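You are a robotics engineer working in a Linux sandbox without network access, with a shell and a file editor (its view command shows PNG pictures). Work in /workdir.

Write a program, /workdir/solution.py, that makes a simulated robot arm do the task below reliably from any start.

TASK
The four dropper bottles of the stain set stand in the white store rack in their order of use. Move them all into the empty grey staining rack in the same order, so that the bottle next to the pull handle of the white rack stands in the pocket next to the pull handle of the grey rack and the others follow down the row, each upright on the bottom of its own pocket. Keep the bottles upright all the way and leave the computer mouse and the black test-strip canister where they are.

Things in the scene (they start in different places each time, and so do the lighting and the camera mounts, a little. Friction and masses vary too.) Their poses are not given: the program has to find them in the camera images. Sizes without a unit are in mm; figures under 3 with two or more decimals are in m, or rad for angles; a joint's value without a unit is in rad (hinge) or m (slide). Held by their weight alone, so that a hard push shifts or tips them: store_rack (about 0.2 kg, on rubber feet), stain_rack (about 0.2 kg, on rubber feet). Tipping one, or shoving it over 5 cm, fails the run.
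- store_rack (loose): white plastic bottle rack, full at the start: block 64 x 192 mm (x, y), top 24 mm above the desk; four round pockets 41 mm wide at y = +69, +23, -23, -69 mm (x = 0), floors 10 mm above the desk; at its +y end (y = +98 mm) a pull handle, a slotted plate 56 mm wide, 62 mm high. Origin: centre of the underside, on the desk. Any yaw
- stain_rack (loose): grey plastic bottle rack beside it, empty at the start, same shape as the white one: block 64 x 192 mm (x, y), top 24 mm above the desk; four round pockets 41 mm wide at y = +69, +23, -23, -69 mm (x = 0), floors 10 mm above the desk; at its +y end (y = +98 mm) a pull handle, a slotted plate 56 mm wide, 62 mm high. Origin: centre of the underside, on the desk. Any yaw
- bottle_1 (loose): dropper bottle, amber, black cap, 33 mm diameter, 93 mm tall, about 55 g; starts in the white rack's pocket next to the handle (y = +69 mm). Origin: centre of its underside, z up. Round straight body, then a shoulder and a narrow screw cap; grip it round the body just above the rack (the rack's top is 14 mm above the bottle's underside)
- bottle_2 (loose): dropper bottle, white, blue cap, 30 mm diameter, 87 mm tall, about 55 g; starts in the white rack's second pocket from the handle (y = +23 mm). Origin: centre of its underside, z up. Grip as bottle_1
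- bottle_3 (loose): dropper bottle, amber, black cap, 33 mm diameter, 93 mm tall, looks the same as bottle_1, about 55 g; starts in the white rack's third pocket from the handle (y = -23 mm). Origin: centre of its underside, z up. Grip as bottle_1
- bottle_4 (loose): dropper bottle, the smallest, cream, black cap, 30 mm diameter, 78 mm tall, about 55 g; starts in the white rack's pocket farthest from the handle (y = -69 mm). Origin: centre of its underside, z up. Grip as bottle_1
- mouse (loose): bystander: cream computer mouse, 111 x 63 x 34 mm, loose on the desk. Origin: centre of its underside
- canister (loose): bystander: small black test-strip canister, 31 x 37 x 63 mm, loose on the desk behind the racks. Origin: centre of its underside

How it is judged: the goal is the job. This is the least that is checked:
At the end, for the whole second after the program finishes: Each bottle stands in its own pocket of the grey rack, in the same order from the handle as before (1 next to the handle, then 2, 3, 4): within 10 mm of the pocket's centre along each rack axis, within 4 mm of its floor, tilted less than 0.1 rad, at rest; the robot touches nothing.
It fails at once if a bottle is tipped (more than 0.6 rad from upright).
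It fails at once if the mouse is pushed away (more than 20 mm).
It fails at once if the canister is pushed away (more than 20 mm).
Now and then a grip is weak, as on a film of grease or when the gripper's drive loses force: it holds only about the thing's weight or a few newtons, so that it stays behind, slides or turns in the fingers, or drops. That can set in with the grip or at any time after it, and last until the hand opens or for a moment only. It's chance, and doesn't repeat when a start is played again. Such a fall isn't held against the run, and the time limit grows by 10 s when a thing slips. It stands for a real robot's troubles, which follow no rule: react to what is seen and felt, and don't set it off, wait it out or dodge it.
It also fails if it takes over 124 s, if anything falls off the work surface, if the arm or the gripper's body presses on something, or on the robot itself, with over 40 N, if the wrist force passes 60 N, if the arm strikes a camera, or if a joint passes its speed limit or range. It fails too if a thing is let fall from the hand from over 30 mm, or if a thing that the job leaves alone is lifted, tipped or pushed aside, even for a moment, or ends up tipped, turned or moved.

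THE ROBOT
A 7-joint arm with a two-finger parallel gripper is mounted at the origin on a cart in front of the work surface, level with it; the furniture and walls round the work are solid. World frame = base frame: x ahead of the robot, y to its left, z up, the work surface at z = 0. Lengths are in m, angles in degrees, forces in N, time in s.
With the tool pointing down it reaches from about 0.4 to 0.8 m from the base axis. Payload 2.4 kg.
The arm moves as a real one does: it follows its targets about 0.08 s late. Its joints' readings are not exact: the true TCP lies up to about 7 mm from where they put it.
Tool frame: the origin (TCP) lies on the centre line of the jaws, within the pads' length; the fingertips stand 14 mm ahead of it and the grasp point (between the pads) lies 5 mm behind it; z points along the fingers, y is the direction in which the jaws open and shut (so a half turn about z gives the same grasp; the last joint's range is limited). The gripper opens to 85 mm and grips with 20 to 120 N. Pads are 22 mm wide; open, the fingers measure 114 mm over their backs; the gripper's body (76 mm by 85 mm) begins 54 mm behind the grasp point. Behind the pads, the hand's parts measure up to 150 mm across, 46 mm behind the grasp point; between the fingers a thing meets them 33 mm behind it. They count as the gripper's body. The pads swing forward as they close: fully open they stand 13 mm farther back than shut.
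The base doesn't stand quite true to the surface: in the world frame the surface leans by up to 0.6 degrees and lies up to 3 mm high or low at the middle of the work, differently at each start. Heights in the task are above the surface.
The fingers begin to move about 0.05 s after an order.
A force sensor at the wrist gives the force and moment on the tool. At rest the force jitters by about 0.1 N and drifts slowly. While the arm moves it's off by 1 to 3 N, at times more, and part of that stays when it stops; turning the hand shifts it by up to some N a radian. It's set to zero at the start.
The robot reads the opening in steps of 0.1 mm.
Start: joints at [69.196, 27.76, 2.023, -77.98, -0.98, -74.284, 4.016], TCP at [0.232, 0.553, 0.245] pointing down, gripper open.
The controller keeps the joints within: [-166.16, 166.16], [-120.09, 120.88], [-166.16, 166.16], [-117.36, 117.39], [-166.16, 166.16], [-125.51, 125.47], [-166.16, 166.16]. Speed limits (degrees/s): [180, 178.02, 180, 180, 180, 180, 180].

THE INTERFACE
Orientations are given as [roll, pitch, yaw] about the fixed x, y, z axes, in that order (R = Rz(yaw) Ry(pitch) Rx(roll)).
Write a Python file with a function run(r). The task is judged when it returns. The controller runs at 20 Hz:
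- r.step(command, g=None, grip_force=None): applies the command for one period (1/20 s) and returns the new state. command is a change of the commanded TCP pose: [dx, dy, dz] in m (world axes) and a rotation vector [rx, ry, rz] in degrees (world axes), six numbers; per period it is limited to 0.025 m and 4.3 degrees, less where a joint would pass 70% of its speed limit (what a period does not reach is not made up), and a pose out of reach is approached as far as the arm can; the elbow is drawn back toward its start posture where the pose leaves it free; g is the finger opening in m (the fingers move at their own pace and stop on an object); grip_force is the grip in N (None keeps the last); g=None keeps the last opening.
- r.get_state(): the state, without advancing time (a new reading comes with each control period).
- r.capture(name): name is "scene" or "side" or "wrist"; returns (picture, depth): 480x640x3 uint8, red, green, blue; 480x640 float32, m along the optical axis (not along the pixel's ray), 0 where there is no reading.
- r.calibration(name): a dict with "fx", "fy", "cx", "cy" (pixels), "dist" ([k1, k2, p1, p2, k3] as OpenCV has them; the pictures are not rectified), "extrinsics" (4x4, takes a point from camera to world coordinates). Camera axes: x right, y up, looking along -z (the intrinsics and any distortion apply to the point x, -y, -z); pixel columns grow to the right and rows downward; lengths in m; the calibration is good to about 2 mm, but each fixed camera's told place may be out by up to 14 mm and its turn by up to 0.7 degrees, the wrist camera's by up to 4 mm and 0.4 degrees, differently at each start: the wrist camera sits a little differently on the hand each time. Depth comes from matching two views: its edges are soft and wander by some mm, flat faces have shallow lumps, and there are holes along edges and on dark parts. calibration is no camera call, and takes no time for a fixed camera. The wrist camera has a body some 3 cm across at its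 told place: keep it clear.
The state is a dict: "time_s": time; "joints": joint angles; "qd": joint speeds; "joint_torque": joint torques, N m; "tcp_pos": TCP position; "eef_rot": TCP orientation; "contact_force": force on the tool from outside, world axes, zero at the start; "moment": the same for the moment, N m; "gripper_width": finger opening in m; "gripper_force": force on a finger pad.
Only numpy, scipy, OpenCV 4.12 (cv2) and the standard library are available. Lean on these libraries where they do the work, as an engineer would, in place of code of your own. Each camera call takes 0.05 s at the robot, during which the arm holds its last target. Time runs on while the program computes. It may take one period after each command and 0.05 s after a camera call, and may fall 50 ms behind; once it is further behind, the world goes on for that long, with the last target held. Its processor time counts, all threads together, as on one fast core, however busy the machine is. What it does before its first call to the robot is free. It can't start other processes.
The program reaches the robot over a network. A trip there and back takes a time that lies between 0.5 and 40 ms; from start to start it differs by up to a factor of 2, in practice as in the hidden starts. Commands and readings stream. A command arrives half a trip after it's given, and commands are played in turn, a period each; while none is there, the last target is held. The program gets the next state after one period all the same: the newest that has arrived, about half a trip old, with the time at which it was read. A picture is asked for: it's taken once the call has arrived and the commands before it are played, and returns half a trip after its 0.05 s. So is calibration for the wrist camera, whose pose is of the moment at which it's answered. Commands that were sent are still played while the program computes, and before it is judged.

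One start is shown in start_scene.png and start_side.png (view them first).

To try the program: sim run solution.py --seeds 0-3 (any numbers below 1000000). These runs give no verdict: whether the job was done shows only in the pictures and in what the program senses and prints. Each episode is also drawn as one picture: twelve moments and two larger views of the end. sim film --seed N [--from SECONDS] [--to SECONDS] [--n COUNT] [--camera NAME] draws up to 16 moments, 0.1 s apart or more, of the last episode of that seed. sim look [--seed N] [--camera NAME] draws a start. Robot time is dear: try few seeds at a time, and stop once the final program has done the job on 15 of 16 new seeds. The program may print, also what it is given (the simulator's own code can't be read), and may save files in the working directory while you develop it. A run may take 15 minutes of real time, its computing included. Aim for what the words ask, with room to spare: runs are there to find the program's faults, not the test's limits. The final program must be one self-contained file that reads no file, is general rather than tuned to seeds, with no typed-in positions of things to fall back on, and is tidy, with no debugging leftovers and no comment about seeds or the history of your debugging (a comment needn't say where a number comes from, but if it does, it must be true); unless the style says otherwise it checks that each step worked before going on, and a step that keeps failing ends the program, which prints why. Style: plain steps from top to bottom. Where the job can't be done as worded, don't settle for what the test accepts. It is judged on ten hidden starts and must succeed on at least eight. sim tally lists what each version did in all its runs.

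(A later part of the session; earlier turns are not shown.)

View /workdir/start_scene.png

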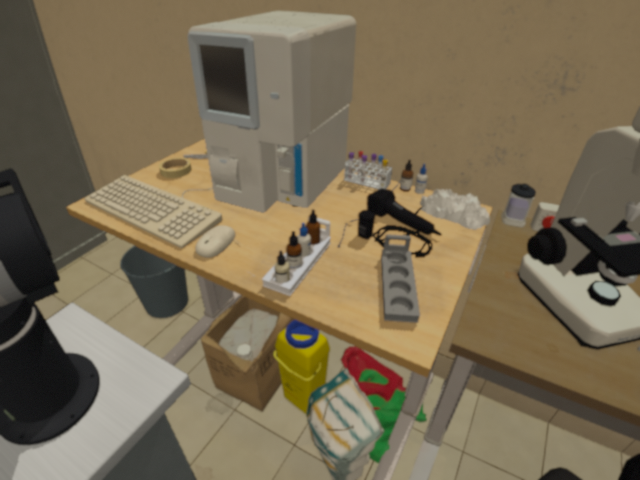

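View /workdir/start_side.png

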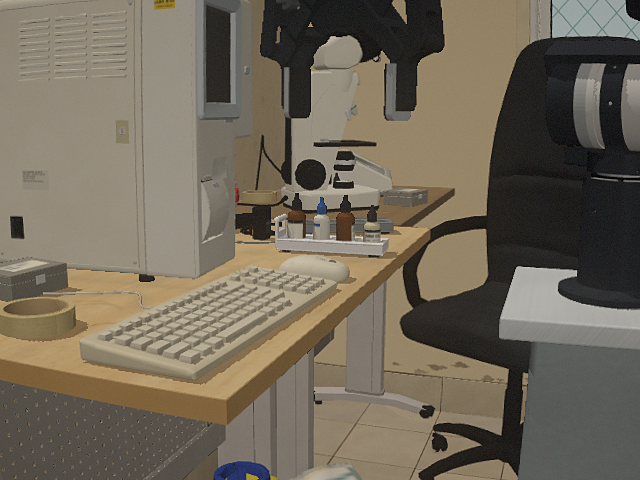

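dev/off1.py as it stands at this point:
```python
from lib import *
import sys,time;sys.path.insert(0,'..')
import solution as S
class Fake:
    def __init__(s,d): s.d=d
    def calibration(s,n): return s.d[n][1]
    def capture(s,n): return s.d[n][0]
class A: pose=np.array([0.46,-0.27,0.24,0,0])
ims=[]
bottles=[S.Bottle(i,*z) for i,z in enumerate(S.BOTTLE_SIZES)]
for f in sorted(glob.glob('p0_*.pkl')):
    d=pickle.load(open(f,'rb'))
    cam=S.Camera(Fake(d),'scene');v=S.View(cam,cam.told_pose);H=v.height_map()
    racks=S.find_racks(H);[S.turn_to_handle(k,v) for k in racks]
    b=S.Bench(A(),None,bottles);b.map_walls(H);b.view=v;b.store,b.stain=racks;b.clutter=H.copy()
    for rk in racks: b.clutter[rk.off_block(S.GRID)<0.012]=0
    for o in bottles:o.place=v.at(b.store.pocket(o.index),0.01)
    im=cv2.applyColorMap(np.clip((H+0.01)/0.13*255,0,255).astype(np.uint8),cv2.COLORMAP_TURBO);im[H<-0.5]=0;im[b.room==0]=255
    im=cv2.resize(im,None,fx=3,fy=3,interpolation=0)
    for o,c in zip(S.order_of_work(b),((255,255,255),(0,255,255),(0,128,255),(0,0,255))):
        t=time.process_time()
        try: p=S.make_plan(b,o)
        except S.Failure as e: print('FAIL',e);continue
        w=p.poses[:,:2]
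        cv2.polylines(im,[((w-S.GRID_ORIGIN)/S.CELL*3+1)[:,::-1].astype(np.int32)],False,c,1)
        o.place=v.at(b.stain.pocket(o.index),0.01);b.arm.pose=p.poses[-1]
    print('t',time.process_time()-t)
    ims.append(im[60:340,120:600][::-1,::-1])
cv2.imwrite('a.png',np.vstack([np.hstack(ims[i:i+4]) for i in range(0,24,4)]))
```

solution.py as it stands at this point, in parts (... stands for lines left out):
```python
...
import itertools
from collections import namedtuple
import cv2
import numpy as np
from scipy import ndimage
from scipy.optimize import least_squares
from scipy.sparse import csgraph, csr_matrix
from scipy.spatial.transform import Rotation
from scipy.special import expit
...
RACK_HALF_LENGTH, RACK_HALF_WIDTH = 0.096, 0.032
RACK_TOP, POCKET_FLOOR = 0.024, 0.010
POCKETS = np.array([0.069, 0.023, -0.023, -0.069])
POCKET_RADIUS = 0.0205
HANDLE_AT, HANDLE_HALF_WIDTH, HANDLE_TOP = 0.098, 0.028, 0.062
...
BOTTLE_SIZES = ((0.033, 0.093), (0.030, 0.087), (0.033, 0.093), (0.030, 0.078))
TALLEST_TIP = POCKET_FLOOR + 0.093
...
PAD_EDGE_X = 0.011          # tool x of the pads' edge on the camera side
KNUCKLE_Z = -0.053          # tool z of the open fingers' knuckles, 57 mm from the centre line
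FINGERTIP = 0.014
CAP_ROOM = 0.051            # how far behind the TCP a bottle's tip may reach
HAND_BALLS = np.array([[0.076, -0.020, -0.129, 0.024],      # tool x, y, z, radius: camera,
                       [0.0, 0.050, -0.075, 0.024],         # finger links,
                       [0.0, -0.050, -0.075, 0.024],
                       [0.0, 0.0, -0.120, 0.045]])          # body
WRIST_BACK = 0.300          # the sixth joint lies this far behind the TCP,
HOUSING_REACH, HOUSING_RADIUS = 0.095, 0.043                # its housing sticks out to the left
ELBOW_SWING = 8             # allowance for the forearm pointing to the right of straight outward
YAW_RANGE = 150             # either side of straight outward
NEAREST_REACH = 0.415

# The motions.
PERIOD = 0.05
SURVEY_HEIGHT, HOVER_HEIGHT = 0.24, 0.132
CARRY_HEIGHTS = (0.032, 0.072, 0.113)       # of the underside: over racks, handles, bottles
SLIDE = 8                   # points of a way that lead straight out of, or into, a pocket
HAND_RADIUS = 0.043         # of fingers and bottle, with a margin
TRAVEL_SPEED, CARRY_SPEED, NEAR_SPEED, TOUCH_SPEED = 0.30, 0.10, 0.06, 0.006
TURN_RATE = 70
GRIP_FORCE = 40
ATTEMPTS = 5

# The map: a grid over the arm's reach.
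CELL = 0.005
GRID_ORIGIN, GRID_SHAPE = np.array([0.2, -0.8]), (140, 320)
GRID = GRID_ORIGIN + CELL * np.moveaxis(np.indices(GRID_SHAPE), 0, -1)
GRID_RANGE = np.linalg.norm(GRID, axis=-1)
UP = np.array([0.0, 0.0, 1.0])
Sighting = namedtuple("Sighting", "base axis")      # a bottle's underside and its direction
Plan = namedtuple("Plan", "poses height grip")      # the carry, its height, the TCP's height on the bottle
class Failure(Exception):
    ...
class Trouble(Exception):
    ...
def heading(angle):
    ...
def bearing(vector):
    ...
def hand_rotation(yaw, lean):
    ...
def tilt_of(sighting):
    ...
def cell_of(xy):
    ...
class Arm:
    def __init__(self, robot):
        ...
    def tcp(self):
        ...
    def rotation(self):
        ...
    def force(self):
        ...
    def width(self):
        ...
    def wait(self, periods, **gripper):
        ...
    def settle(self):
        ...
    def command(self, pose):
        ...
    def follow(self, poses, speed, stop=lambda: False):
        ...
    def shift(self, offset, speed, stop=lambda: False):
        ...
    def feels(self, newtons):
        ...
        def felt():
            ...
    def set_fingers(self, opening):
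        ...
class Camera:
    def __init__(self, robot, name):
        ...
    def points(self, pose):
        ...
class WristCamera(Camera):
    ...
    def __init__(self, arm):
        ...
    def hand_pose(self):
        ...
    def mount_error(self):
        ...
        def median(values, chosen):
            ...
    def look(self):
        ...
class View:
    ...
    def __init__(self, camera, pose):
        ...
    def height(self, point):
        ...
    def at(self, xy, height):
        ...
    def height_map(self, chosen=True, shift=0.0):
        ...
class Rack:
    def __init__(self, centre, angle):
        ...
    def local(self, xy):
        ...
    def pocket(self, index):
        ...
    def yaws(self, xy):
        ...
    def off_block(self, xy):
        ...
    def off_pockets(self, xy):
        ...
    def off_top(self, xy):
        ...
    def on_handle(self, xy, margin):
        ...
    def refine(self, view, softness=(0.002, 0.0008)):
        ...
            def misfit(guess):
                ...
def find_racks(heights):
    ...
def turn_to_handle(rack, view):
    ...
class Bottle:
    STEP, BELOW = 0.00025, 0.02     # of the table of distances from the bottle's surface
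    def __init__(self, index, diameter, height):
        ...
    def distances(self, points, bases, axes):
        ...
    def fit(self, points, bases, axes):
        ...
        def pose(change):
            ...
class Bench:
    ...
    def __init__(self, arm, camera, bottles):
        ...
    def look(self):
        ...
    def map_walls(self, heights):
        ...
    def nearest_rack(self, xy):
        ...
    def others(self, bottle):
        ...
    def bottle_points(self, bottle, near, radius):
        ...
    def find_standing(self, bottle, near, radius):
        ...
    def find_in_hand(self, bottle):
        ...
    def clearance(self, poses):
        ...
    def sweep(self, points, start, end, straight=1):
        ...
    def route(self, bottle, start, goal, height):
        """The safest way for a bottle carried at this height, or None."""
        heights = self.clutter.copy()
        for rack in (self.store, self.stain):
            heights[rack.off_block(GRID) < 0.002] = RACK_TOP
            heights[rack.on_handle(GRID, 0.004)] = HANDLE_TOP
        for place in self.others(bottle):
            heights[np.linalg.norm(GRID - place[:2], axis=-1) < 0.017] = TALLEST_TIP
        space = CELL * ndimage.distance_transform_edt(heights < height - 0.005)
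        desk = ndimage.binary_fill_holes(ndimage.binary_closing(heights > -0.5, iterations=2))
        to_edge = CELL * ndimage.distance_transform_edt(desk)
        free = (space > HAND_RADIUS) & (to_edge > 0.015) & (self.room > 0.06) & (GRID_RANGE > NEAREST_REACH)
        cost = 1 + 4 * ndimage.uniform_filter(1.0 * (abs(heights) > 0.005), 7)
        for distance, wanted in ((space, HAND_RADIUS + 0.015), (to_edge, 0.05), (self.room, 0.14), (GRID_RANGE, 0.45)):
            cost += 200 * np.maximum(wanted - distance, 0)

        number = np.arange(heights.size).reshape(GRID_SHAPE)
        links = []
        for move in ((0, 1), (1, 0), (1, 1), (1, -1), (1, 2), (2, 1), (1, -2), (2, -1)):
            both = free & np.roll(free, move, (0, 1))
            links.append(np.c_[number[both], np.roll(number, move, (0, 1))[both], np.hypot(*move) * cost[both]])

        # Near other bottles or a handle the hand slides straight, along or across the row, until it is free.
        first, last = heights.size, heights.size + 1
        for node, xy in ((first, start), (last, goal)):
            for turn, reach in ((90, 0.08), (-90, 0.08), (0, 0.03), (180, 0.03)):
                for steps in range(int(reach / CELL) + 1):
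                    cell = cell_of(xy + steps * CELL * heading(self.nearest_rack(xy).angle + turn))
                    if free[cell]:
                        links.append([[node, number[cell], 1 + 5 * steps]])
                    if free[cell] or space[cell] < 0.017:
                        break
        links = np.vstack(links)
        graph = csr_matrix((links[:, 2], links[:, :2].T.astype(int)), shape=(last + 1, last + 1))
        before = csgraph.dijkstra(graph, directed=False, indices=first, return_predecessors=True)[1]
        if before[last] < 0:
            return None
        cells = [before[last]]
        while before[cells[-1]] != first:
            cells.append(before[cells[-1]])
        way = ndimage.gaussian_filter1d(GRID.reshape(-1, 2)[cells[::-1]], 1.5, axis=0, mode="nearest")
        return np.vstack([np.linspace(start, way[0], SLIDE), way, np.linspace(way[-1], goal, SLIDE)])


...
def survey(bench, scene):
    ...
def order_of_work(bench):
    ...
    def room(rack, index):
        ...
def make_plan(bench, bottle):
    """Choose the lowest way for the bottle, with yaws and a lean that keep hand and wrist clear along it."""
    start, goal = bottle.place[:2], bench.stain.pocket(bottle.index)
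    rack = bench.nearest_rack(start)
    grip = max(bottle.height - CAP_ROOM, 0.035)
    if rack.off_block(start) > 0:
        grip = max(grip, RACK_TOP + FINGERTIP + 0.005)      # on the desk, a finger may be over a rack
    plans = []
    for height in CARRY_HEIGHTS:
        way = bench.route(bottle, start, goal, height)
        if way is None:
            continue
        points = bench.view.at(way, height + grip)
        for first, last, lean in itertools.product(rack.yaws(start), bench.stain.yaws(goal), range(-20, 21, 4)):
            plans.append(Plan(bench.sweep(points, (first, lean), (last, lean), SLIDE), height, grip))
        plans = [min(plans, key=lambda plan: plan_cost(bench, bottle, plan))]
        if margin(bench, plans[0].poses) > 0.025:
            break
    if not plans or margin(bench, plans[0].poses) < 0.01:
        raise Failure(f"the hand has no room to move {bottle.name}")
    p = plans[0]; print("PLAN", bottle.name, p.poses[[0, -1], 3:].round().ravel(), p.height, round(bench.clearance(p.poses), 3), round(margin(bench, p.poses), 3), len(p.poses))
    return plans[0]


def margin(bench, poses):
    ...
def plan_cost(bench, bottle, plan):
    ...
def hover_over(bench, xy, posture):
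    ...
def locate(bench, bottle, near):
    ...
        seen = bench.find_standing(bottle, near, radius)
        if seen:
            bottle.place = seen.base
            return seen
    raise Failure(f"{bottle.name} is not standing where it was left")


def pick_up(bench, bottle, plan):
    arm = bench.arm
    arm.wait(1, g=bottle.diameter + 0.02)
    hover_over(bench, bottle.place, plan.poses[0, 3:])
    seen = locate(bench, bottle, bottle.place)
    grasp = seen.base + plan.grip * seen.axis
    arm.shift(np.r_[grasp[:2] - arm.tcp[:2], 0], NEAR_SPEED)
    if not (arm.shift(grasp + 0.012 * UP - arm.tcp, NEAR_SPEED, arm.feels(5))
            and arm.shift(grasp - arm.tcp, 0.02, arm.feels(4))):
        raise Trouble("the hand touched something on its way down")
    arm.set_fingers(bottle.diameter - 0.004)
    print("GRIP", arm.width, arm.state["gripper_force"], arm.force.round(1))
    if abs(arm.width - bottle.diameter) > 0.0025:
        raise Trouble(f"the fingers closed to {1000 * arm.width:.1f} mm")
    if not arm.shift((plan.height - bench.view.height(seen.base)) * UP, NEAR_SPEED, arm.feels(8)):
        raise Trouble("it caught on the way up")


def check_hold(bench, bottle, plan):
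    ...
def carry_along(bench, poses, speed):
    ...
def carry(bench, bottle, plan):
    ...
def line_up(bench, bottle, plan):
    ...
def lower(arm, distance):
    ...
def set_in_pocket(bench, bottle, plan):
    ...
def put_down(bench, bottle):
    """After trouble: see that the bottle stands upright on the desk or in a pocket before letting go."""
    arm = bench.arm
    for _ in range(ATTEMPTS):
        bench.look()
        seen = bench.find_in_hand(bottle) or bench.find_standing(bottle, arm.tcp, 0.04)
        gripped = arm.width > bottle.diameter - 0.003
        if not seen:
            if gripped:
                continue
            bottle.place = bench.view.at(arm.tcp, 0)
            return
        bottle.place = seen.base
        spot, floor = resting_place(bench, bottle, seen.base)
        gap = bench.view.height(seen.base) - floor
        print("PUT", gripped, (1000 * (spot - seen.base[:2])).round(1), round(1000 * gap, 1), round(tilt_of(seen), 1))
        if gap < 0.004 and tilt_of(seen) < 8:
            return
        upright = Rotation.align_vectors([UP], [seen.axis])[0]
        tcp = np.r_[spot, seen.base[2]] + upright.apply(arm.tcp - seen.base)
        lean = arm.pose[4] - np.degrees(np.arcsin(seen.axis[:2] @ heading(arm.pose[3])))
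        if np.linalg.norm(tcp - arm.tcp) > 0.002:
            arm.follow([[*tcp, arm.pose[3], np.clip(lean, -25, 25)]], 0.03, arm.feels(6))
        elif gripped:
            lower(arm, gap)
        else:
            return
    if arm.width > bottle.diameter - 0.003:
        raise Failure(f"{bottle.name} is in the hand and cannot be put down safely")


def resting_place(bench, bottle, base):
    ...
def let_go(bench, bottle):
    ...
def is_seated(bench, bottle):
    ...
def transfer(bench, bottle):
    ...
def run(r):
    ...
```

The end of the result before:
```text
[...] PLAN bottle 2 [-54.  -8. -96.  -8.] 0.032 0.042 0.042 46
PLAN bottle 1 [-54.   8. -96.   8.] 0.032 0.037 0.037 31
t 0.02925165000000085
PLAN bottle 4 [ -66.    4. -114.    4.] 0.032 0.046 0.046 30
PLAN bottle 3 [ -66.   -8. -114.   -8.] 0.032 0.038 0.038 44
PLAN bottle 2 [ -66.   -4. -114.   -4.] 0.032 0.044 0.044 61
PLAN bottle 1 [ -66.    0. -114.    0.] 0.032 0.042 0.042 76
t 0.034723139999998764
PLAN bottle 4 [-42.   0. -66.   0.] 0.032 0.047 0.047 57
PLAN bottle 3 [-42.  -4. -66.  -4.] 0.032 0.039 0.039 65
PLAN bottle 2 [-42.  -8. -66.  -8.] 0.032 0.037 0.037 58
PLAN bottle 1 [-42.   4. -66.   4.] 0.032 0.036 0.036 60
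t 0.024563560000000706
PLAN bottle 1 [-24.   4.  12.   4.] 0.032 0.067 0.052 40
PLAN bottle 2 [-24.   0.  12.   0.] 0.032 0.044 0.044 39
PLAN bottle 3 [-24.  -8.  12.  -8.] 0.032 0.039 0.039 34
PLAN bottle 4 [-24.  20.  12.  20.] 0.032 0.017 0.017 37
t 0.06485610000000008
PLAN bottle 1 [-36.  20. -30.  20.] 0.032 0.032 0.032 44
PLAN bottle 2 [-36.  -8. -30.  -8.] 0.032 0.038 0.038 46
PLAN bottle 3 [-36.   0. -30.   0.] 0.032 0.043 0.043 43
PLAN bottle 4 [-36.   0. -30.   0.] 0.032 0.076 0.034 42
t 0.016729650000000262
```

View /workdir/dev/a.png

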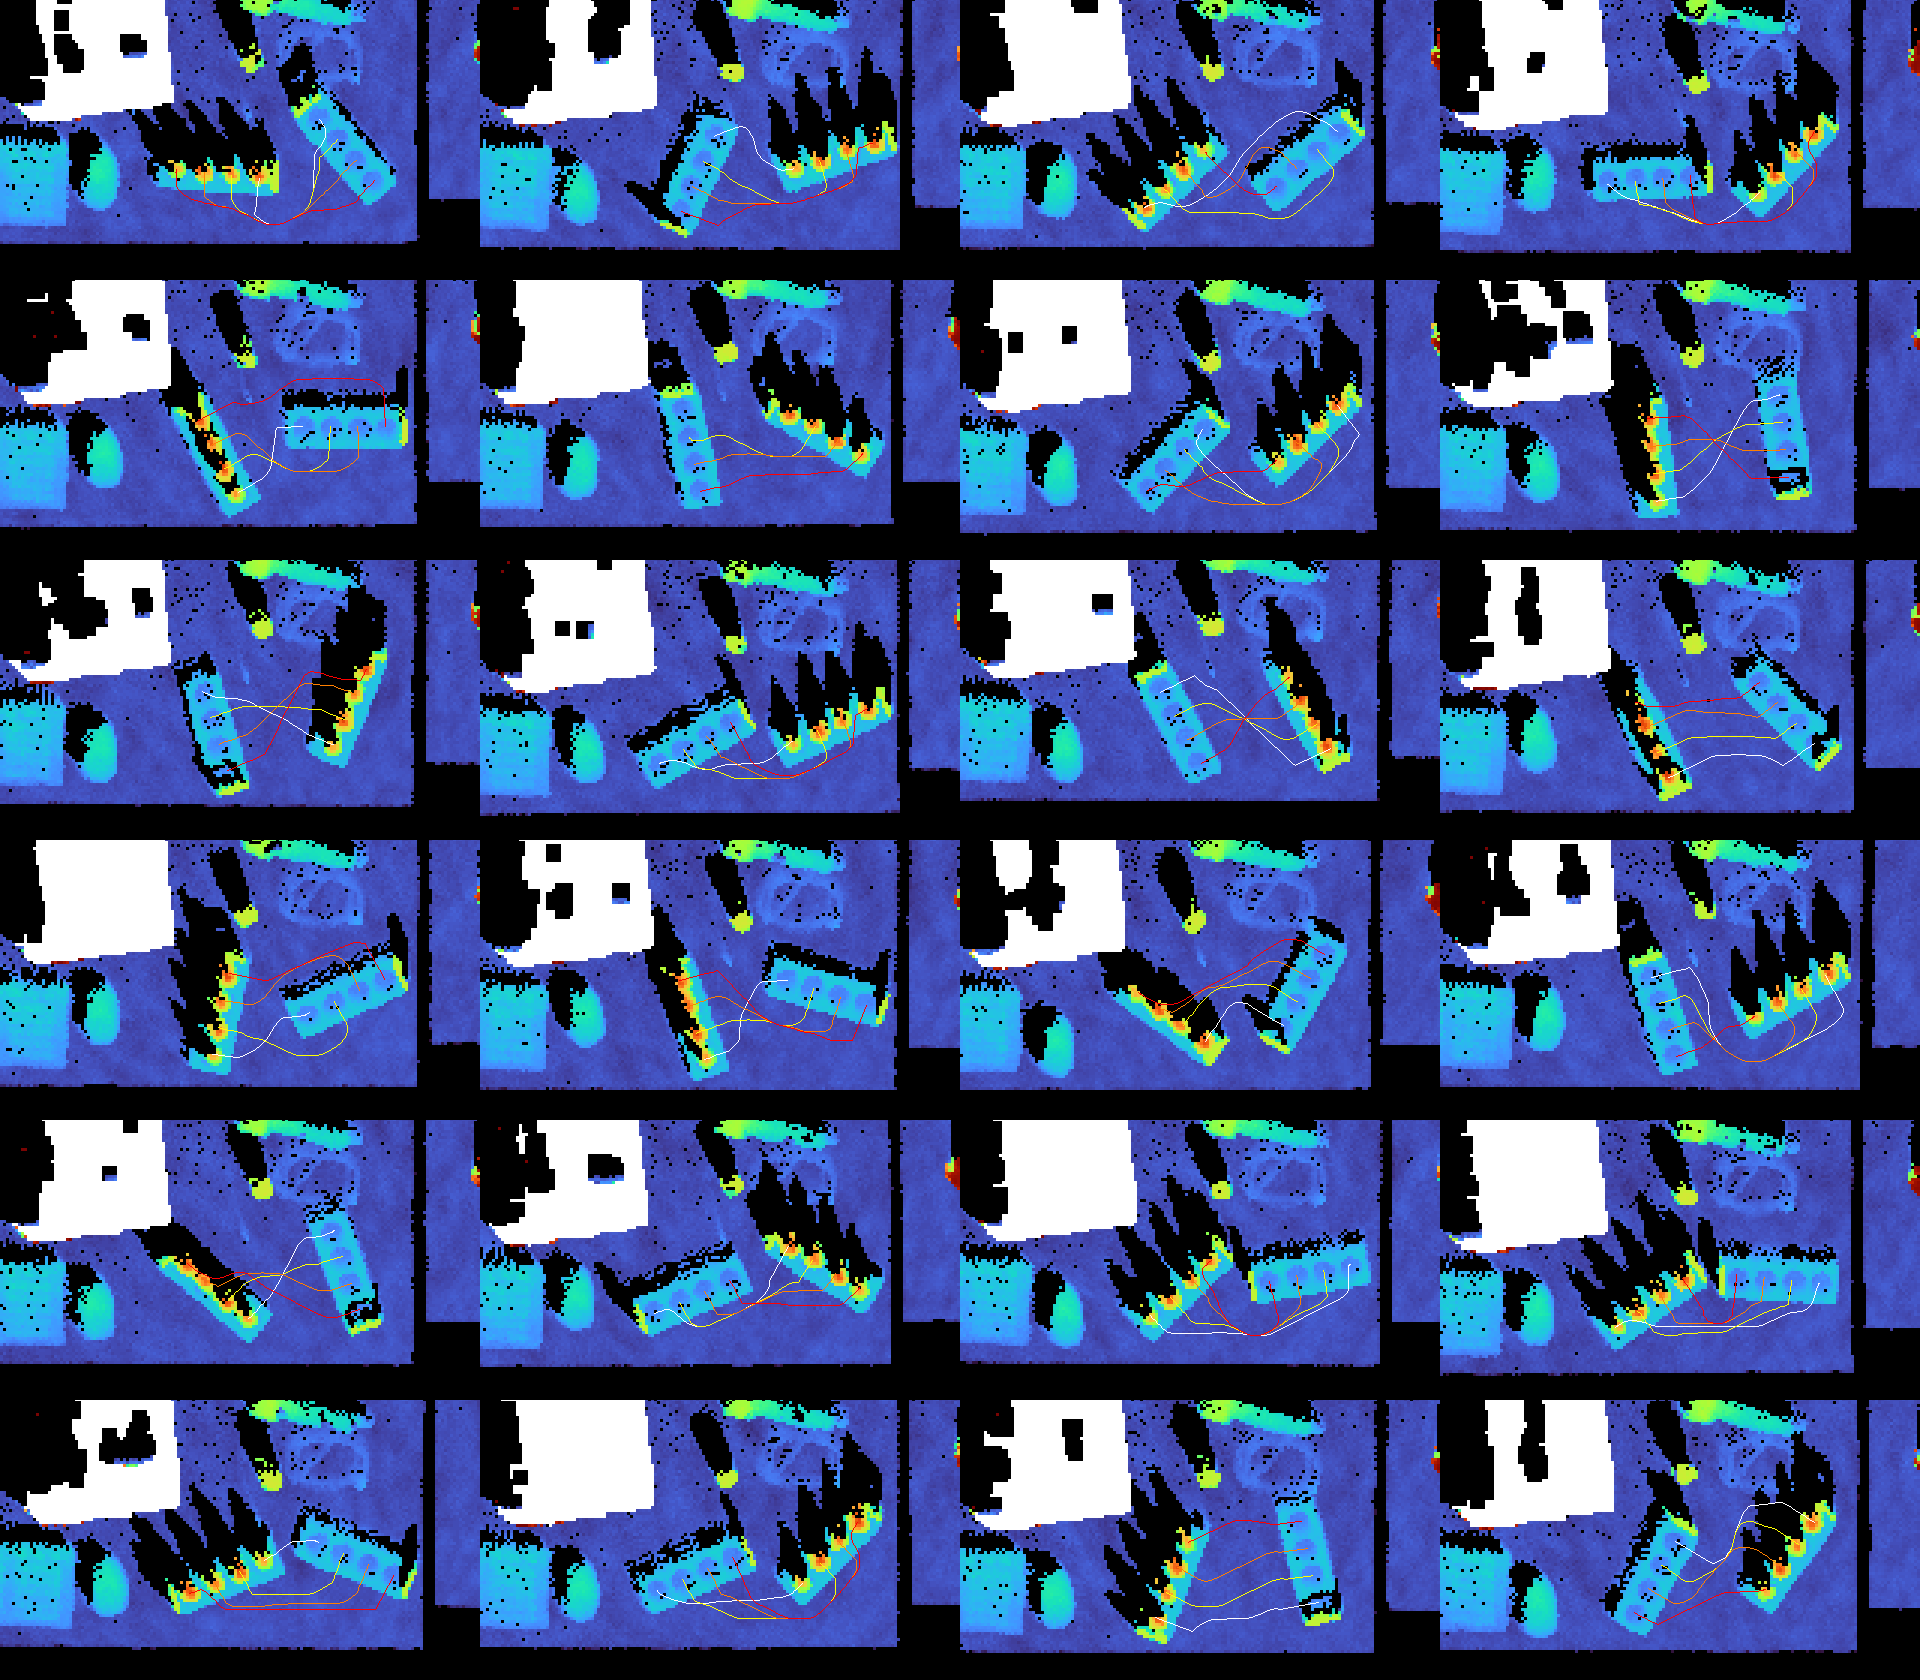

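```bash
cd /workdir; sed -i 's/^YAW_RANGE = 150/YAW_RANGE = 162/; s/(GRID_RANGE > NEAREST_REACH)/(GRID_RANGE > 0.39)/; s/range(-20, 21, 4)/range(-24, 25, 4)/' solution.py; cd dev; python3 off1.py | grep -e PLAN -e FAIL | awk '{if ($1=="FAIL" || $(NF-1)<0.033 || $(NF-3)>0.04) print}'
cat > rec.py <<'E'

import pickle as _pk, time as _tm, traceback as _tb
class _Rec:
    def __init__(s,r): s.r=r;s.log=[];s.shots=[];s.cal={}
    def step(s,c,**k):
        st=s.r.step(c,**k);s.log.append((np.array(c),k,st));return st
    def get_state(s): return s.r.get_state()
    def calibration(s,n):
        s.cal[n]=s.r.calibration(n);return s.cal[n]
    def capture(s,n):
        st=s.r.get_state();im=s.r.capture(n);s.shots.append((n,im,st));return im
_run=run
_B=Bench.__init__;_keep=[]
def _bi(s,*a): _B(s,*a);_keep.append(s)
Bench.__init__=_bi
def run(r):
    R=_Rec(r)
    try: _run(R)
    except Exception: print(_tb.format_exc())
    b=_keep[0];name='/workdir/dev/rec/%d.pkl'%(_tm.time()*1000%1e8)
    print('REC',name)
    _pk.dump(dict(log=R.log,shots=R.shots,cal=R.cal,mount=b.camera.mount,room=b.room,clutter=b.clutter,racks=[(k.centre,k.angle) for k in (b.store,b.stain) if k]),open(name,'wb'))
E
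mkdir -p rec; cat > go.sh <<'E'
cd /workdir; cat solution.py $2 dev/rec.py > dev/try.py; sim run dev/try.py --seeds $1
E
bash go.sh 0
```

```text
PLAN bottle 4 [ -96.   -8. -138.   -8.] 0.032 0.031 0.031 69
PLAN bottle 1 [-48.   4. -48.   4.] 0.072 0.06 0.042 64
PLAN bottle 1 [  60.   16. -168.   16.] 0.113 0.024 0.024 45
PLAN bottle 4 [-24. -24.  18. -24.] 0.032 0.025 0.025 41
PLAN bottle 4 [-156.   16.   42.   16.] 0.032 0.028 0.028 48
PLAN bottle 1 [-132.   20. -162.   20.] 0.072 0.039 0.039 49
PLAN bottle 4 [-24.  24.  12.  24.] 0.032 0.027 0.027 37
seed 0: stopped at 88.93 s: the program stopped with an error, or used up its computing time (88.93 s, 0.61 s of it while the program computed)
  peaks (forces smoothed over 0.04 s; joint_speed as a share of its limit): {'wrist_N': 9.56, 'joint_speed': 0.45}
  printed:
    Traceback (most recent call last):
      File "/workdir/dev/try.py", line 873, in run
        _pk.dump(dict(log=R.log,shots=R.shots,cal=R.cal,mount=b.camera.mount,room=b.room,clutter=b.clutter,racks=[(k.centre,k.angle) for k in (b.store,b.stain) if k]),open(name,'wb'))
        ~~~~~~~~^^^^^^^^^^^^^^^^^^^^^^^^^^^^^^^^^^^^^^^^^^^^^^^^^^^^^^^^^^^^^^^^^^^^^^^^^^^^^^^^^^^^^^^^^^^^^^^^^^^^^^^^^^^^^^^^^^^^^^^^^^^^^^^^^^^^^^^^^^^^^^^^^^^^^^^^^^^^^^^^^^^^^^^
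    OSError: [Errno 27] File too large
    SCORES 559.5 421.5
    SWING 0.05662429422585638
    SCORES 670.0 493.0
    HANDLE 0 608
    HANDLE 694 0
    PLAN bottle 4 [-69. -20. -24. -20.] 0.032 0.043 0.043 35
    HOVER 0.078
    FIT bottle 4 1124 0.99 951 [-2.1  2.1  0.7  0.1 -0.4]
    GRIP 0.027975999999999997 39.48096111416817 [ 0.6 -3.1  1.3]
    FIT bottle 4 1399 0.99 1193 [ 0.2 -1.1 -2.2  0.1 -0.1]
    HOLD 12.2 [ 0.2 -1.1 -1.2] 0.2 31.9
    FIT bottle 4 1001 0.99 868 [ 1.3 -0.4 -2.3 -0.2 -0.3]
    HOLD 14.1 [ 1.3 -0.4 -1.3] 0.4 32.3
    FIT bottle 4 1473 1.0 1272 [ 1.1 -0.2 -2.2  0.1 -0.3]
    HOLD 15.5 [ 1.1 -0.2 -1.2] 0.3 32.6
    LINE True [-1.2 -2.2 -0.6] [ 0.4786 -0.1543] 155.83
    FIT bottle 4 1418 0.98 1201 [ 1.  -0.4 -2.2  0.2 -0. ]
    HOLD 16.1 [ 1.  -0.4 -1.2] 0.2 31.9
    LINE True [0.3 0.4 0.1] [ 0.4785 -0.1544] 155.93
    LOWER -0.5 [ 1.5 -2.1  1.7]
    FIT bottle 4 1078 0.98 878 [-0.6  1.   0.7 -0.2 -0.3]
     20.4 s  bottle 4 stands 0.6 mm from its pocket's centre, 0.7 mm above its floor, tilted 0.4 degrees
    PLAN bottle 3 [-69.  -8. -24.  -8.] 0.032 0.038 0.038 38
    HOVER 0.047
    FIT bottle 3 878 0.99 634 [-0.7  3.   0.2  1.1 -0.7]
    GRIP 0.031408 39.62251443648711 [ 0.7 -2.8  1.2]
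    FIT bottle 3 1461 0.99 950 [-0.5  0.  -1.1  0.7 -0.7]
    HOLD 26.8 [-0.5  0.  -1.1] 1.1 32.4
    FIT bottle 3 1235 0.99 811 [-0.6 -0.2 -1.1  1.3 -0.1]
    HOLD 29.5 [-0.6 -0.2 -1.1] 1.5 32.5
    FIT bottle 3 1478 0.99 989 [-0.6 -0.3 -1.   1.2  0. ]
    HOLD 30.7 [-0.6 -0.3 -1. ] 1.4 32.7
    LINE True [ 1.3  0.7 -0.7] [ 0.479  -0.1542] 156.09
    FIT bottle 3 1455 0.99 935 [-0.7 -0.2 -1.   1.3 -0.1]
    HOLD 31.2 [-0.7 -0.2 -1. ] 1.5 31.9
    LINE True [-0.3 -0.7  0.1] [ 0.4788 -0.1541] 156.1
    LOWER -0.5 [ 1.5 -1.7 -0. ]
    FIT bottle 3 966 0.98 671 [-2.7  1.5  0.1  1.  -0.4]
     35.3 s  bottle 3 stands 1.4 mm from its pocket's centre, 0.1 mm above its floor, tilted 1.2 degrees
    PLAN bottle 2 [-69.   0. -24.   0.] 0.032 0.043 0.043 48
    HOVER 0.033
    FIT bottle 2 1052 0.99 690 [-0.7  3.   0.8 -0.3 -1.4]
    GRIP 0.028287999999999997 39.4023417995777 [ 0.3 -2.5  2.6]
    FIT bottle 2 1267 0.99 758 [-0.2 -0.3 -2.5  0.5 -1. ]
    HOLD 42.0 [-0.2 -0.3 -0.5] 1.3 32.9
    FIT bottle 2 1258 1.0 756 [-0.  -0.4 -2.5  1.2 -0.3]
    HOLD 45.5 [-0.  -0.4 -0.5] 1.4 33.1
    FIT bottle 2 1268 1.0 760 [-0.1 -0.3 -2.3  1.2 -0.3]
    HOLD 46.8 [-0.1 -0.3 -0.3] 1.5 32.8
    LINE True [-0.1  0.1 -0.8] [ 0.4787 -0.1539] 155.93
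    LOWER -1.1 [ 1.3 -1.8 -0.3]
    FIT bottle 2 1036 1.0 672 [-2.5  1.3  0.7  0.6 -0.7]
     50.9 s  bottle 2 stands 1.4 mm from its pocket's centre, 0.7 mm above its floor, tilted 1.1 degrees
    PLAN bottle 1 [-69.   0. -24.   0.] 0.032 0.051 0.044 54
    HOVER 0.033
    FIT bottle 1 1062 0.99 703 [-0.7  1.8  0.2  0.2 -2.1]
    GRIP 0.031096 39.53842605929822 [ 0.  -2.3  3.3]
    FIT bottle 1 1204 1.0 755 [-1.5  1.   0.7  1.3 -1.1]
    HOLD 57.6 [ -1.5   1.  -23.3] 2.0 10.2
     57.6 s  trouble with bottle 1: it slid 23 mm and turned 2 degrees in the fingers
    FIT bottle 1 1238 1.0 799 [-0.9  1.2  0.6  0.8 -1.4]
    PUT True [0.9 3. ] 0.2 1.8
    FIT bottle 1 1066 0.99 670 [ 0.7  0.4  0.2 -0.  -1.6]
     59.2 s  bottle 1 stands 344.0 mm from its pocket's centre, 0.2 mm above its floor, tilted 1.8 degrees
    PLAN bottle 1 [-69.   0. -24.   0.] 0.032 0.051 0.044 54
    HOVER 0.104
    FIT bottle 1 1040 0.99 634 [-0.7  0.7  0.2  0.6 -2.1]
    GRIP 0.030992 40.55516317952424 [ 1.1 -2.3  6.6]
    FIT bottle 1 1175 0.99 708 [-1.9  1.3  0.8  1.5 -0.9]
    HOLD 64.5 [ -1.9   1.3 -23.2] 2.0 10.2
     64.5 s  trouble with bottle 1: it slid 23 mm and turned 2 degrees in the fingers
    FIT bottle 1 1258 0.99 805 [-1.7  1.5  0.8  1.3 -1.1]
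    PUT True [1.5 2.4] 0.2 2.0
    FIT bottle 1 1098 0.99 670 [ 1.3  0.5  0.1 -0.3 -1.6]
     66.1 s  bottle 1 stands 343.3 mm from its pocket's centre, 0.1 mm above its floor, tilted 1.8 degrees
    PLAN bottle 1 [-69.   0. -24.   0.] 0.032 0.051 0.044 54
    HOVER 0.104
    FIT bottle 1 1141 0.99 716 [-0.7 -0.3  0.2  0.4 -1.4]
    GRIP 0.030992 40.59083125786856 [ 1.1 -2.3  6.9]
     71.4 s  trouble with bottle 1: it caught on the way up
    FIT bottle 1 1454 1.0 891 [-0.5  1.1 -0.9  0.3 -1.9]
    PUT True [2.  2.1] 2.3 2.2
    FIT bottle 1 1026 0.98 616 [ 0.7  0.7  0.2  0.1 -1.5]
     73.1 s  bottle 1 stands 342.5 mm from its pocket's centre, 0.2 mm above its floor, tilted 1.8 degrees
    PLAN bottle 1 [-69.   0. -24.   0.] 0.032 0.051 0.044 54
    HOVER 0.104
    FIT bottle 1 994 0.99 611 [ 0.   4.3  0.2 -0.  -2. ]
    GRIP 0.030992 40.58371726423502 [ 1.1 -2.1  6.8]
    FIT bottle 1 1337 0.99 746 [-0.5  0.7 -0.9  0.4 -1.5]
    HOLD 78.6 [-0.5  0.7 -0.9] 1.8 32.5
    FIT bottle 1 1359 0.99 749 [-0.9  0.3 -0.8  1.4 -0.9]
    HOLD 83.0 [-0.9  0.3 -0.8] 1.9 33.4
    FIT bottle 1 1322 0.99 748 [-0.9  0.2 -0.8  1.4 -0.9]
    HOLD 84.5 [-0.9  0.2 -0.8] 1.9 33.0
    LINE True [ 1.2 -1.1 -1. ] [ 0.4792 -0.1539] 155.88
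    FIT bottle 1 1281 0.99 758 [-1.1 -0.  -0.8  1.6 -0.8]
    HOLD 85.0 [-1.1 -0.  -0.8] 2.1 31.5
    LINE True [0.4 0.1 0.5] [ 0.4792 -0.1538] 155.86
    LOWER 0.1 [ 0.8 -1.   6. ]
    FIT bottle 1 1027 0.99 630 [-0.5  1.4  0.1  1.1 -1.1]
     88.8 s  bottle 1 stands 0.7 mm from its pocket's centre, 0.1 mm above its floor, tilted 1.8 degrees
    Done: all four bottles stand in the staining rack.
    REC /workdir/dev/rec/22693716.pkl
seed 0 drawn, picture: /workdir/pics/film_28_0.png
1 run
```

```bash
cd /workdir; ls -la dev/rec; rm dev/rec/*; python3 - <<'E'
s=open('dev/rec.py').read()
s=s.replace("    print('REC',name)\n","    print('REC',name)\n    R.shots=[(n,(cv2.imencode('.jpg',im[0])[1],cv2.imencode('.png',(im[1]*10000).clip(0,65535).astype(np.uint16))[1]),st) for n,im,st in R.shots]\n")
open('dev/rec.py','w').write(s)
E
sim film --seed 0 --from 53 --to 60 --n 8 --camera wrist
```

View /workdir/pics/film_28_0.png

```text
total 65544
drwxr-xr-x 2 agent agent     4096 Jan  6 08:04 .
drwxr-xr-x 3 agent agent     4096 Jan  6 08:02 ..
-rw-r--r-- 1 agent agent 67108864 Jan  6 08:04 22693716.pkl
picture: /workdir/pics/part_0_0.png
```

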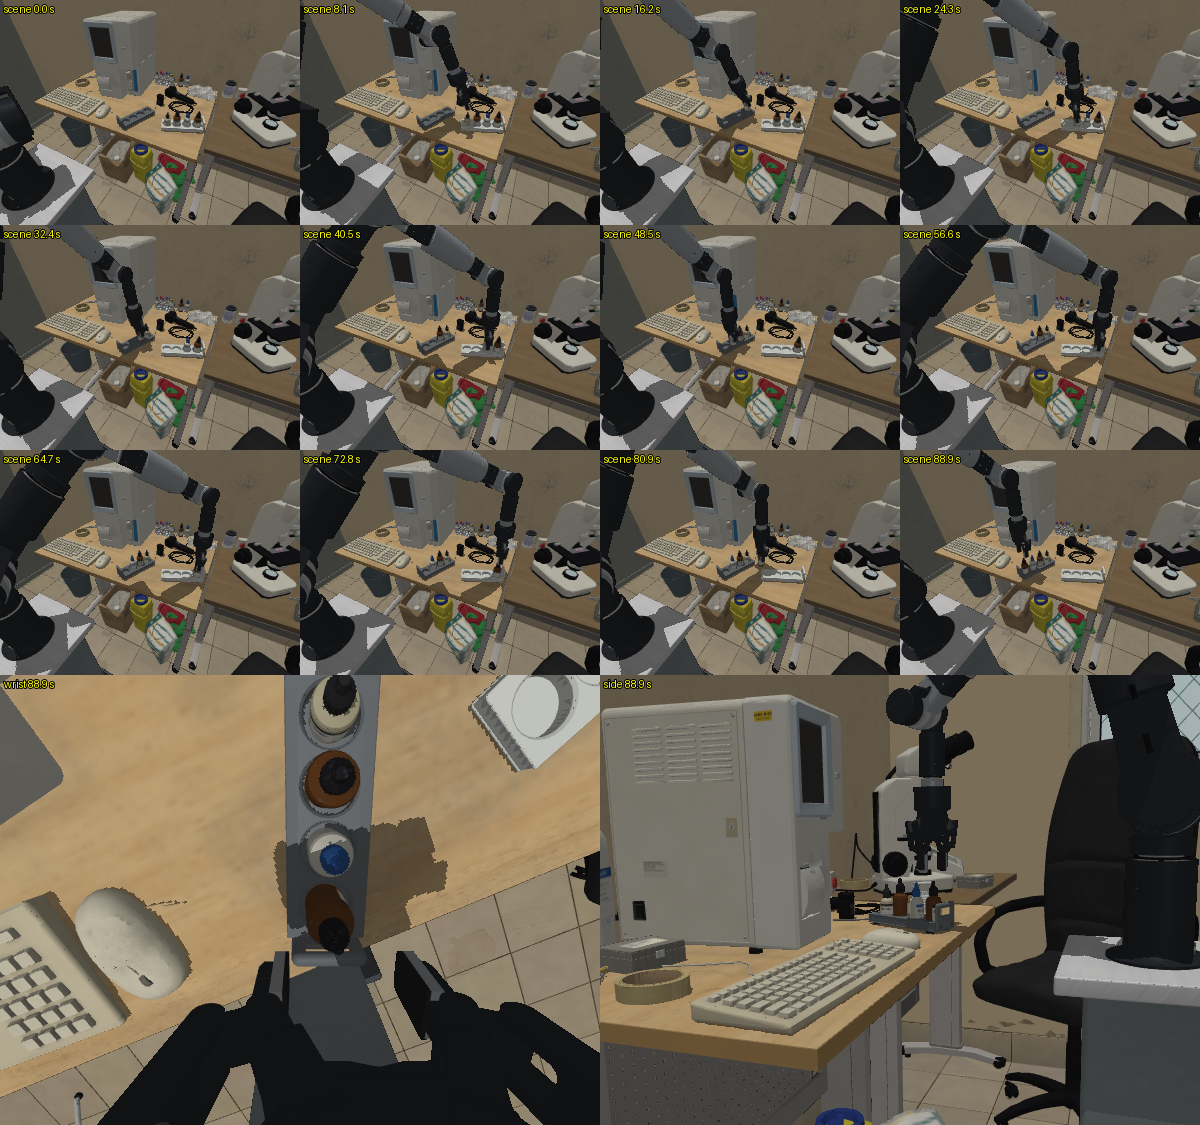

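```bash
cd /workdir; python3 - <<'E'
s=open('solution.py').read()
s=s.replace('''    arm.set_fingers(bottle.diameter - 0.004)
''','''    caught = arm.feels(12)
    arm.set_fingers(bottle.diameter - SQUEEZE)
''').replace("NEAR_SPEED, arm.feels(8)):\n        raise Trouble(\"it caught","NEAR_SPEED, caught):\n        raise Trouble(\"it caught")
s=s.replace("    if abs(arm.width - bottle.diameter) > 0.0025:","    if not is_gripped(arm, bottle) or arm.width > bottle.diameter + 0.002:")
s=s.replace("gripped = arm.width > bottle.diameter - 0.003","gripped = is_gripped(arm, bottle)").replace("    if arm.width > bottle.diameter - 0.003:","    if is_gripped(arm, bottle):")
s=s.replace("def pick_up(",'''def is_gripped(arm, bottle):
    return arm.width > bottle.diameter - SQUEEZE + 0.0015


def pick_up(''')
s=s.replace("GRIP_FORCE = 40\n","GRIP_FORCE = 40\nSQUEEZE = 0.006             # the fingers aim this far inside the body, so they cannot close on the cap\n")
open('solution.py','w').write(s)
E
bash dev/go.sh 5,7,8 2>&1 | grep -v FIT
```

```text
seed 5: ran (68.32 s, 0.87 s of it while the program computed)
  peaks (forces smoothed over 0.04 s; joint_speed as a share of its limit): {'wrist_N': 10.92, 'joint_speed': 0.37}
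  printed:
    SCORES 632.5 421.5
    SWING 0.05356603957913984
    SCORES 668.5 482.5
    HANDLE 876 0
    HANDLE 0 751
    PLAN bottle 4 [28.  0. 90.  0.] 0.032 0.054 0.054 40
    HOVER 0.079
    GRIP 0.028287999999999997 38.729461217299104 [-0.3 -0.2 11.1]
    HOLD 10.5 [-0.1  0.1 -0.9] 0.4 32.1
    HOLD 12.2 [-0.4  0.1 -0.9] 0.8 30.7
    HOLD 13.4 [-0.3 -0.  -1.1] 0.7 32.2
    LINE True [ 0.5 -1.7 -0.2] [ 0.5179 -0.3756] 269.33
    HOLD 13.9 [-0.5 -0.  -0.9] 0.9 31.9
    LINE True [-0.   0.1  0.1] [ 0.5179 -0.3755] 269.26
    LOWER -1.0 [-0.6 -0.2  1. ]
     17.7 s  bottle 4 stands 0.4 mm from its pocket's centre, 0.9 mm above its floor, tilted 1.0 degrees
    PLAN bottle 3 [-152.    0.  -91.    0.] 0.032 0.038 0.038 39
    HOVER 0.038
    GRIP 0.031616 39.69103285577148 [ 0.2 -1.4  1.4]
    HOLD 26.7 [-0.3  0.7 -0.1] 1.1 32.1
    HOLD 29.6 [-1.1  0.1 -0.1] 1.4 30.8
    HOLD 30.7 [-0.9 -0.  -0.2] 1.3 31.3
    LINE True [ 0.3 -0.6  0.7] [ 0.5181 -0.375 ] 269.35
    LOWER -0.2 [ 0.1 -0.7  4.4]
     34.6 s  bottle 3 stands 1.8 mm from its pocket's centre, 0.3 mm above its floor, tilted 1.6 degrees
    PLAN bottle 2 [-152.   12.  -91.   12.] 0.032 0.049 0.049 53
    HOVER 0.051
    GRIP 0.028183999999999997 39.32793681160547 [-1.2 -1.6  7.8]
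    HOLD 40.8 [-0.2  0.7 -0.5] 0.9 32.5
    HOLD 44.5 [-0.6  0.2 -0.6] 0.8 29.3
    HOLD 45.7 [-0.6  0.3 -0.6] 1.0 32.2
    LINE True [ 1.6 -1.  -0.2] [ 0.5181 -0.3759] 269.37
    HOLD 46.3 [-0.7  0.1 -0.7] 0.9 31.6
    LINE True [-0.6  0.   0.4] [ 0.5181 -0.3756] 269.37
    LOWER -1.0 [ 0.4 -1.6  4.5]
     50.2 s  bottle 2 stands 1.2 mm from its pocket's centre, 0.8 mm above its floor, tilted 1.6 degrees
    PLAN bottle 1 [-152.   20.  -91.   20.] 0.032 0.044 0.044 59
    HOVER 0.044
    GRIP 0.030888 40.34880118095316 [-1.8 -1.6  8.3]
    HOLD 56.7 [ 0.1  1.1 -0.6] 1.4 32.5
    HOLD 61.0 [-1.1  0.6 -0.7] 1.5 28.4
    HOLD 62.2 [-0.8  0.7 -0.7] 1.3 32.8
    LINE True [ 1.  -1.6 -0.8] [ 0.5181 -0.3767] 269.41
    HOLD 62.8 [-0.9  0.8 -0.7] 1.6 30.7
    LINE True [-0.1 -0.9  1.3] [ 0.5181 -0.3772] 269.31
    LOWER -0.2 [ 0.  -2.1  4.2]
     66.7 s  bottle 1 stands 0.3 mm from its pocket's centre, 0.4 mm above its floor, tilted 2.5 degrees
    Done: all four bottles stand in the staining rack.
    REC /workdir/dev/rec/22811743.pkl
seed 7: ran (65.54 s, 0.87 s of it while the program computed)
  peaks (forces smoothed over 0.04 s; joint_speed as a share of its limit): {'wrist_N': 11.49, 'joint_speed': 0.4}
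  printed:
    SCORES 539.5 417.0
    SWING 0.05040770846134704
    SCORES 659.0 461.5
    HANDLE 804 0
    HANDLE 0 676
    PLAN bottle 4 [6. 0. 9. 0.] 0.032 0.071 0.044 46
    HOVER 0.076
    GRIP 0.027975999999999997 39.22704746742966 [-1.1 -0.1 11.6]
    HOLD 10.5 [ 0.   0.4 -0.9] 0.8 32.2
    HOLD 13.3 [-0.   0.4 -1. ] 0.8 29.5
    HOLD 14.9 [ 0.   0.2 -1. ] 0.7 32.2
    LINE True [-0.3 -2.4 -0.2] [ 0.5126 -0.3745] 189.0
    HOLD 15.6 [-0.2  0.4 -0.9] 0.9 31.7
    LINE True [ 0.4 -0.2  0.3] [ 0.5127 -0.3744] 188.82
    LOWER -0.6 [-1.   0.4  7.3]
     19.6 s  bottle 4 stands 0.1 mm from its pocket's centre, 0.8 mm above its floor, tilted 1.0 degrees
    PLAN bottle 3 [-174.    0. -171.    0.] 0.032 0.044 0.04 37
    HOVER 0.038
    GRIP 0.030992 39.56518350052647 [-0.9 -0.  -0.5]
    HOLD 27.9 [1.  0.5 0. ] 1.6 32.4
    HOLD 30.6 [1.  0.6 0.1] 1.6 31.1
    HOLD 32.0 [1.  0.5 0.2] 1.5 31.6
    LINE True [-0.  -0.1  0.4] [ 0.5137 -0.3739] 189.2
    LOWER -0.3 [-1.7  1.1  8.9]
     36.0 s  bottle 3 stands 0.6 mm from its pocket's centre, 0.3 mm above its floor, tilted 2.1 degrees
    PLAN bottle 2 [-174.    8. -171.    8.] 0.032 0.035 0.035 40
    HOVER 0.036
    GRIP 0.028183999999999997 39.470391240902245 [-0.8  0.1  7.3]
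    HOLD 42.0 [ 0.1  0.3 -0.8] 0.7 32.5
    HOLD 44.3 [ 0.1  0.3 -0.8] 0.6 30.2
    HOLD 45.6 [-0.1  0.2 -0.9] 0.4 31.3
    LINE True [-0.6 -0.9  0.7] [ 0.5136 -0.3739] 189.25
    LOWER -0.8 [-1.8  0.8  5.8]
     49.4 s  bottle 2 stands 1.2 mm from its pocket's centre, 0.8 mm above its floor, tilted 1.2 degrees
    PLAN bottle 1 [-174.   20. -171.   20.] 0.032 0.044 0.041 39
    HOVER 0.048
    GRIP 0.031304 39.519193335436285 [-2.5 -0.3  7. ]
    HOLD 55.5 [ 0.3  0.4 -0.8] 1.1 32.6
    HOLD 58.4 [ 0.2  0.2 -0.9] 1.0 29.6
    HOLD 59.6 [ 0.7  0.4 -0.9] 1.5 31.2
    LINE True [-1.4 -0.2  0.7] [ 0.5135 -0.3744] 188.77
    HOLD 60.0 [ 0.6  0.4 -0.9] 1.3 32.5
    LINE True [-0.3 -0.6 -0.5] [ 0.5138 -0.3741] 188.82
    LOWER -0.2 [-2.2  0.7  6.5]
     63.9 s  bottle 1 stands 0.9 mm from its pocket's centre, 0.3 mm above its floor, tilted 2.6 degrees
    Done: all four bottles stand in the staining rack.
    REC /workdir/dev/rec/22809301.pkl
seed 8: ran (71.93 s, 0.9 s of it while the program computed)
  peaks (forces smoothed over 0.04 s; joint_speed as a share of its limit): {'wrist_N': 8.74, 'joint_speed': 0.32}
  printed:
    SCORES 522.5 468.0
    SWING 0.06247511554864495
    SCORES 660.5 494.0
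    HANDLE 0 503
    HANDLE 888 0
    PLAN bottle 1 [-151.   20. -153.   20.] 0.032 0.042 0.042 48
    HOVER 0.105
    GRIP 0.031304 39.66804495546967 [1.8 1.2 1. ]
    HOLD 12.8 [0.1 0.3 0. ] 0.5 32.5
    HOLD 16.1 [ 0.1  0.3 -0.1] 0.5 34.4
    HOLD 17.3 [ 0.1  0.4 -0. ] 0.4 33.2
    LINE True [-0.2 -0.2 -1.2] [ 0.4797 -0.16  ] 27.35
    LOWER 0.6 [1.6 1.5 1.3]
     21.3 s  bottle 1 stands 0.7 mm from its pocket's centre, 0.0 mm above its floor, tilted 0.8 degrees
    PLAN bottle 2 [-151.   12. -152.   12.] 0.032 0.047 0.047 37
    HOVER 0.044
    GRIP 0.028287999999999997 39.239604383474216 [1.2 1.9 6. ]
    HOLD 27.4 [-0.7  0.1 -0.4] 0.4 32.8
    HOLD 30.2 [-0.9  0.1 -0.5] 0.5 33.8
    HOLD 31.8 [-0.7  0.1 -0.5] 0.4 32.4
    LINE True [ 0.3 -0.9 -0.5] [ 0.4798 -0.1601] 27.27
    LOWER -0.5 [1.4 1.8 7.2]
     35.6 s  bottle 2 stands 1.7 mm from its pocket's centre, 0.8 mm above its floor, tilted 1.0 degrees
    PLAN bottle 3 [-151.    0. -153.    0.] 0.032 0.035 0.035 36
    HOVER 0.05
    GRIP 0.030992 39.73895552800968 [1.6 2.  6.3]
    HOLD 41.5 [  1.3   0.2 -22.2] 1.0 11.1
     41.5 s  trouble with bottle 3: it slid 22 mm and turned 1 degrees in the fingers
    PUT True [-1.2 -0.7] 1.1 0.9
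     43.1 s  bottle 3 stands 202.3 mm from its pocket's centre, 0.2 mm above its floor, tilted 1.7 degrees
    PLAN bottle 3 [-151.    0. -153.    0.] 0.032 0.035 0.035 35
    HOVER 0.167
    GRIP 0.030784 41.90128810378155 [2.3 1.8 6.8]
    HOLD 48.2 [-0.1  0.3 -0.8] 0.9 32.5
    HOLD 50.5 [-0.2  0.8 -0.8] 1.4 32.7
    HOLD 52.0 [-0.2  0.5 -0.7] 1.1 32.7
    LINE True [ 0.  -1.3 -0.7] [ 0.4797 -0.1602] 27.14
    HOLD 52.8 [-0.3  0.7 -0.8] 1.3 32.0
    LINE True [ 0.3 -0.   0. ] [ 0.4798 -0.1603] 27.03
    LOWER 0.1 [2.3 1.6 5.9]
     56.6 s  bottle 3 stands 1.0 mm from its pocket's centre, 0.2 mm above its floor, tilted 1.9 degrees
    PLAN bottle 4 [-151.    0. -153.    0.] 0.032 0.079 0.07 39
    HOVER 0.033
    GRIP 0.028079999999999997 39.28348604589701 [1.5 1.8 7.3]
    HOLD 62.8 [-0.6 -0.1 -1. ] 0.3 32.3
    HOLD 64.9 [-0.8  0.1 -0.8] 0.6 32.9
    HOLD 66.4 [-0.6 -0.  -0.8] 0.4 32.2
    LINE True [ 0.8 -0.4 -0.2] [ 0.4803 -0.1604] 27.05
    LOWER -0.5 [2.6 1.7 6.5]
     70.3 s  bottle 4 stands 1.9 mm from its pocket's centre, 0.7 mm above its floor, tilted 1.0 degrees
    Done: all four bottles stand in the staining rack.
    REC /workdir/dev/rec/22850340.pkl
seed 5 drawn, picture: /workdir/pics/film_31_5.png
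seed 7 drawn, picture: /workdir/pics/film_31_7.png
seed 8 drawn, picture: /workdir/pics/film_31_8.png
3 run
```

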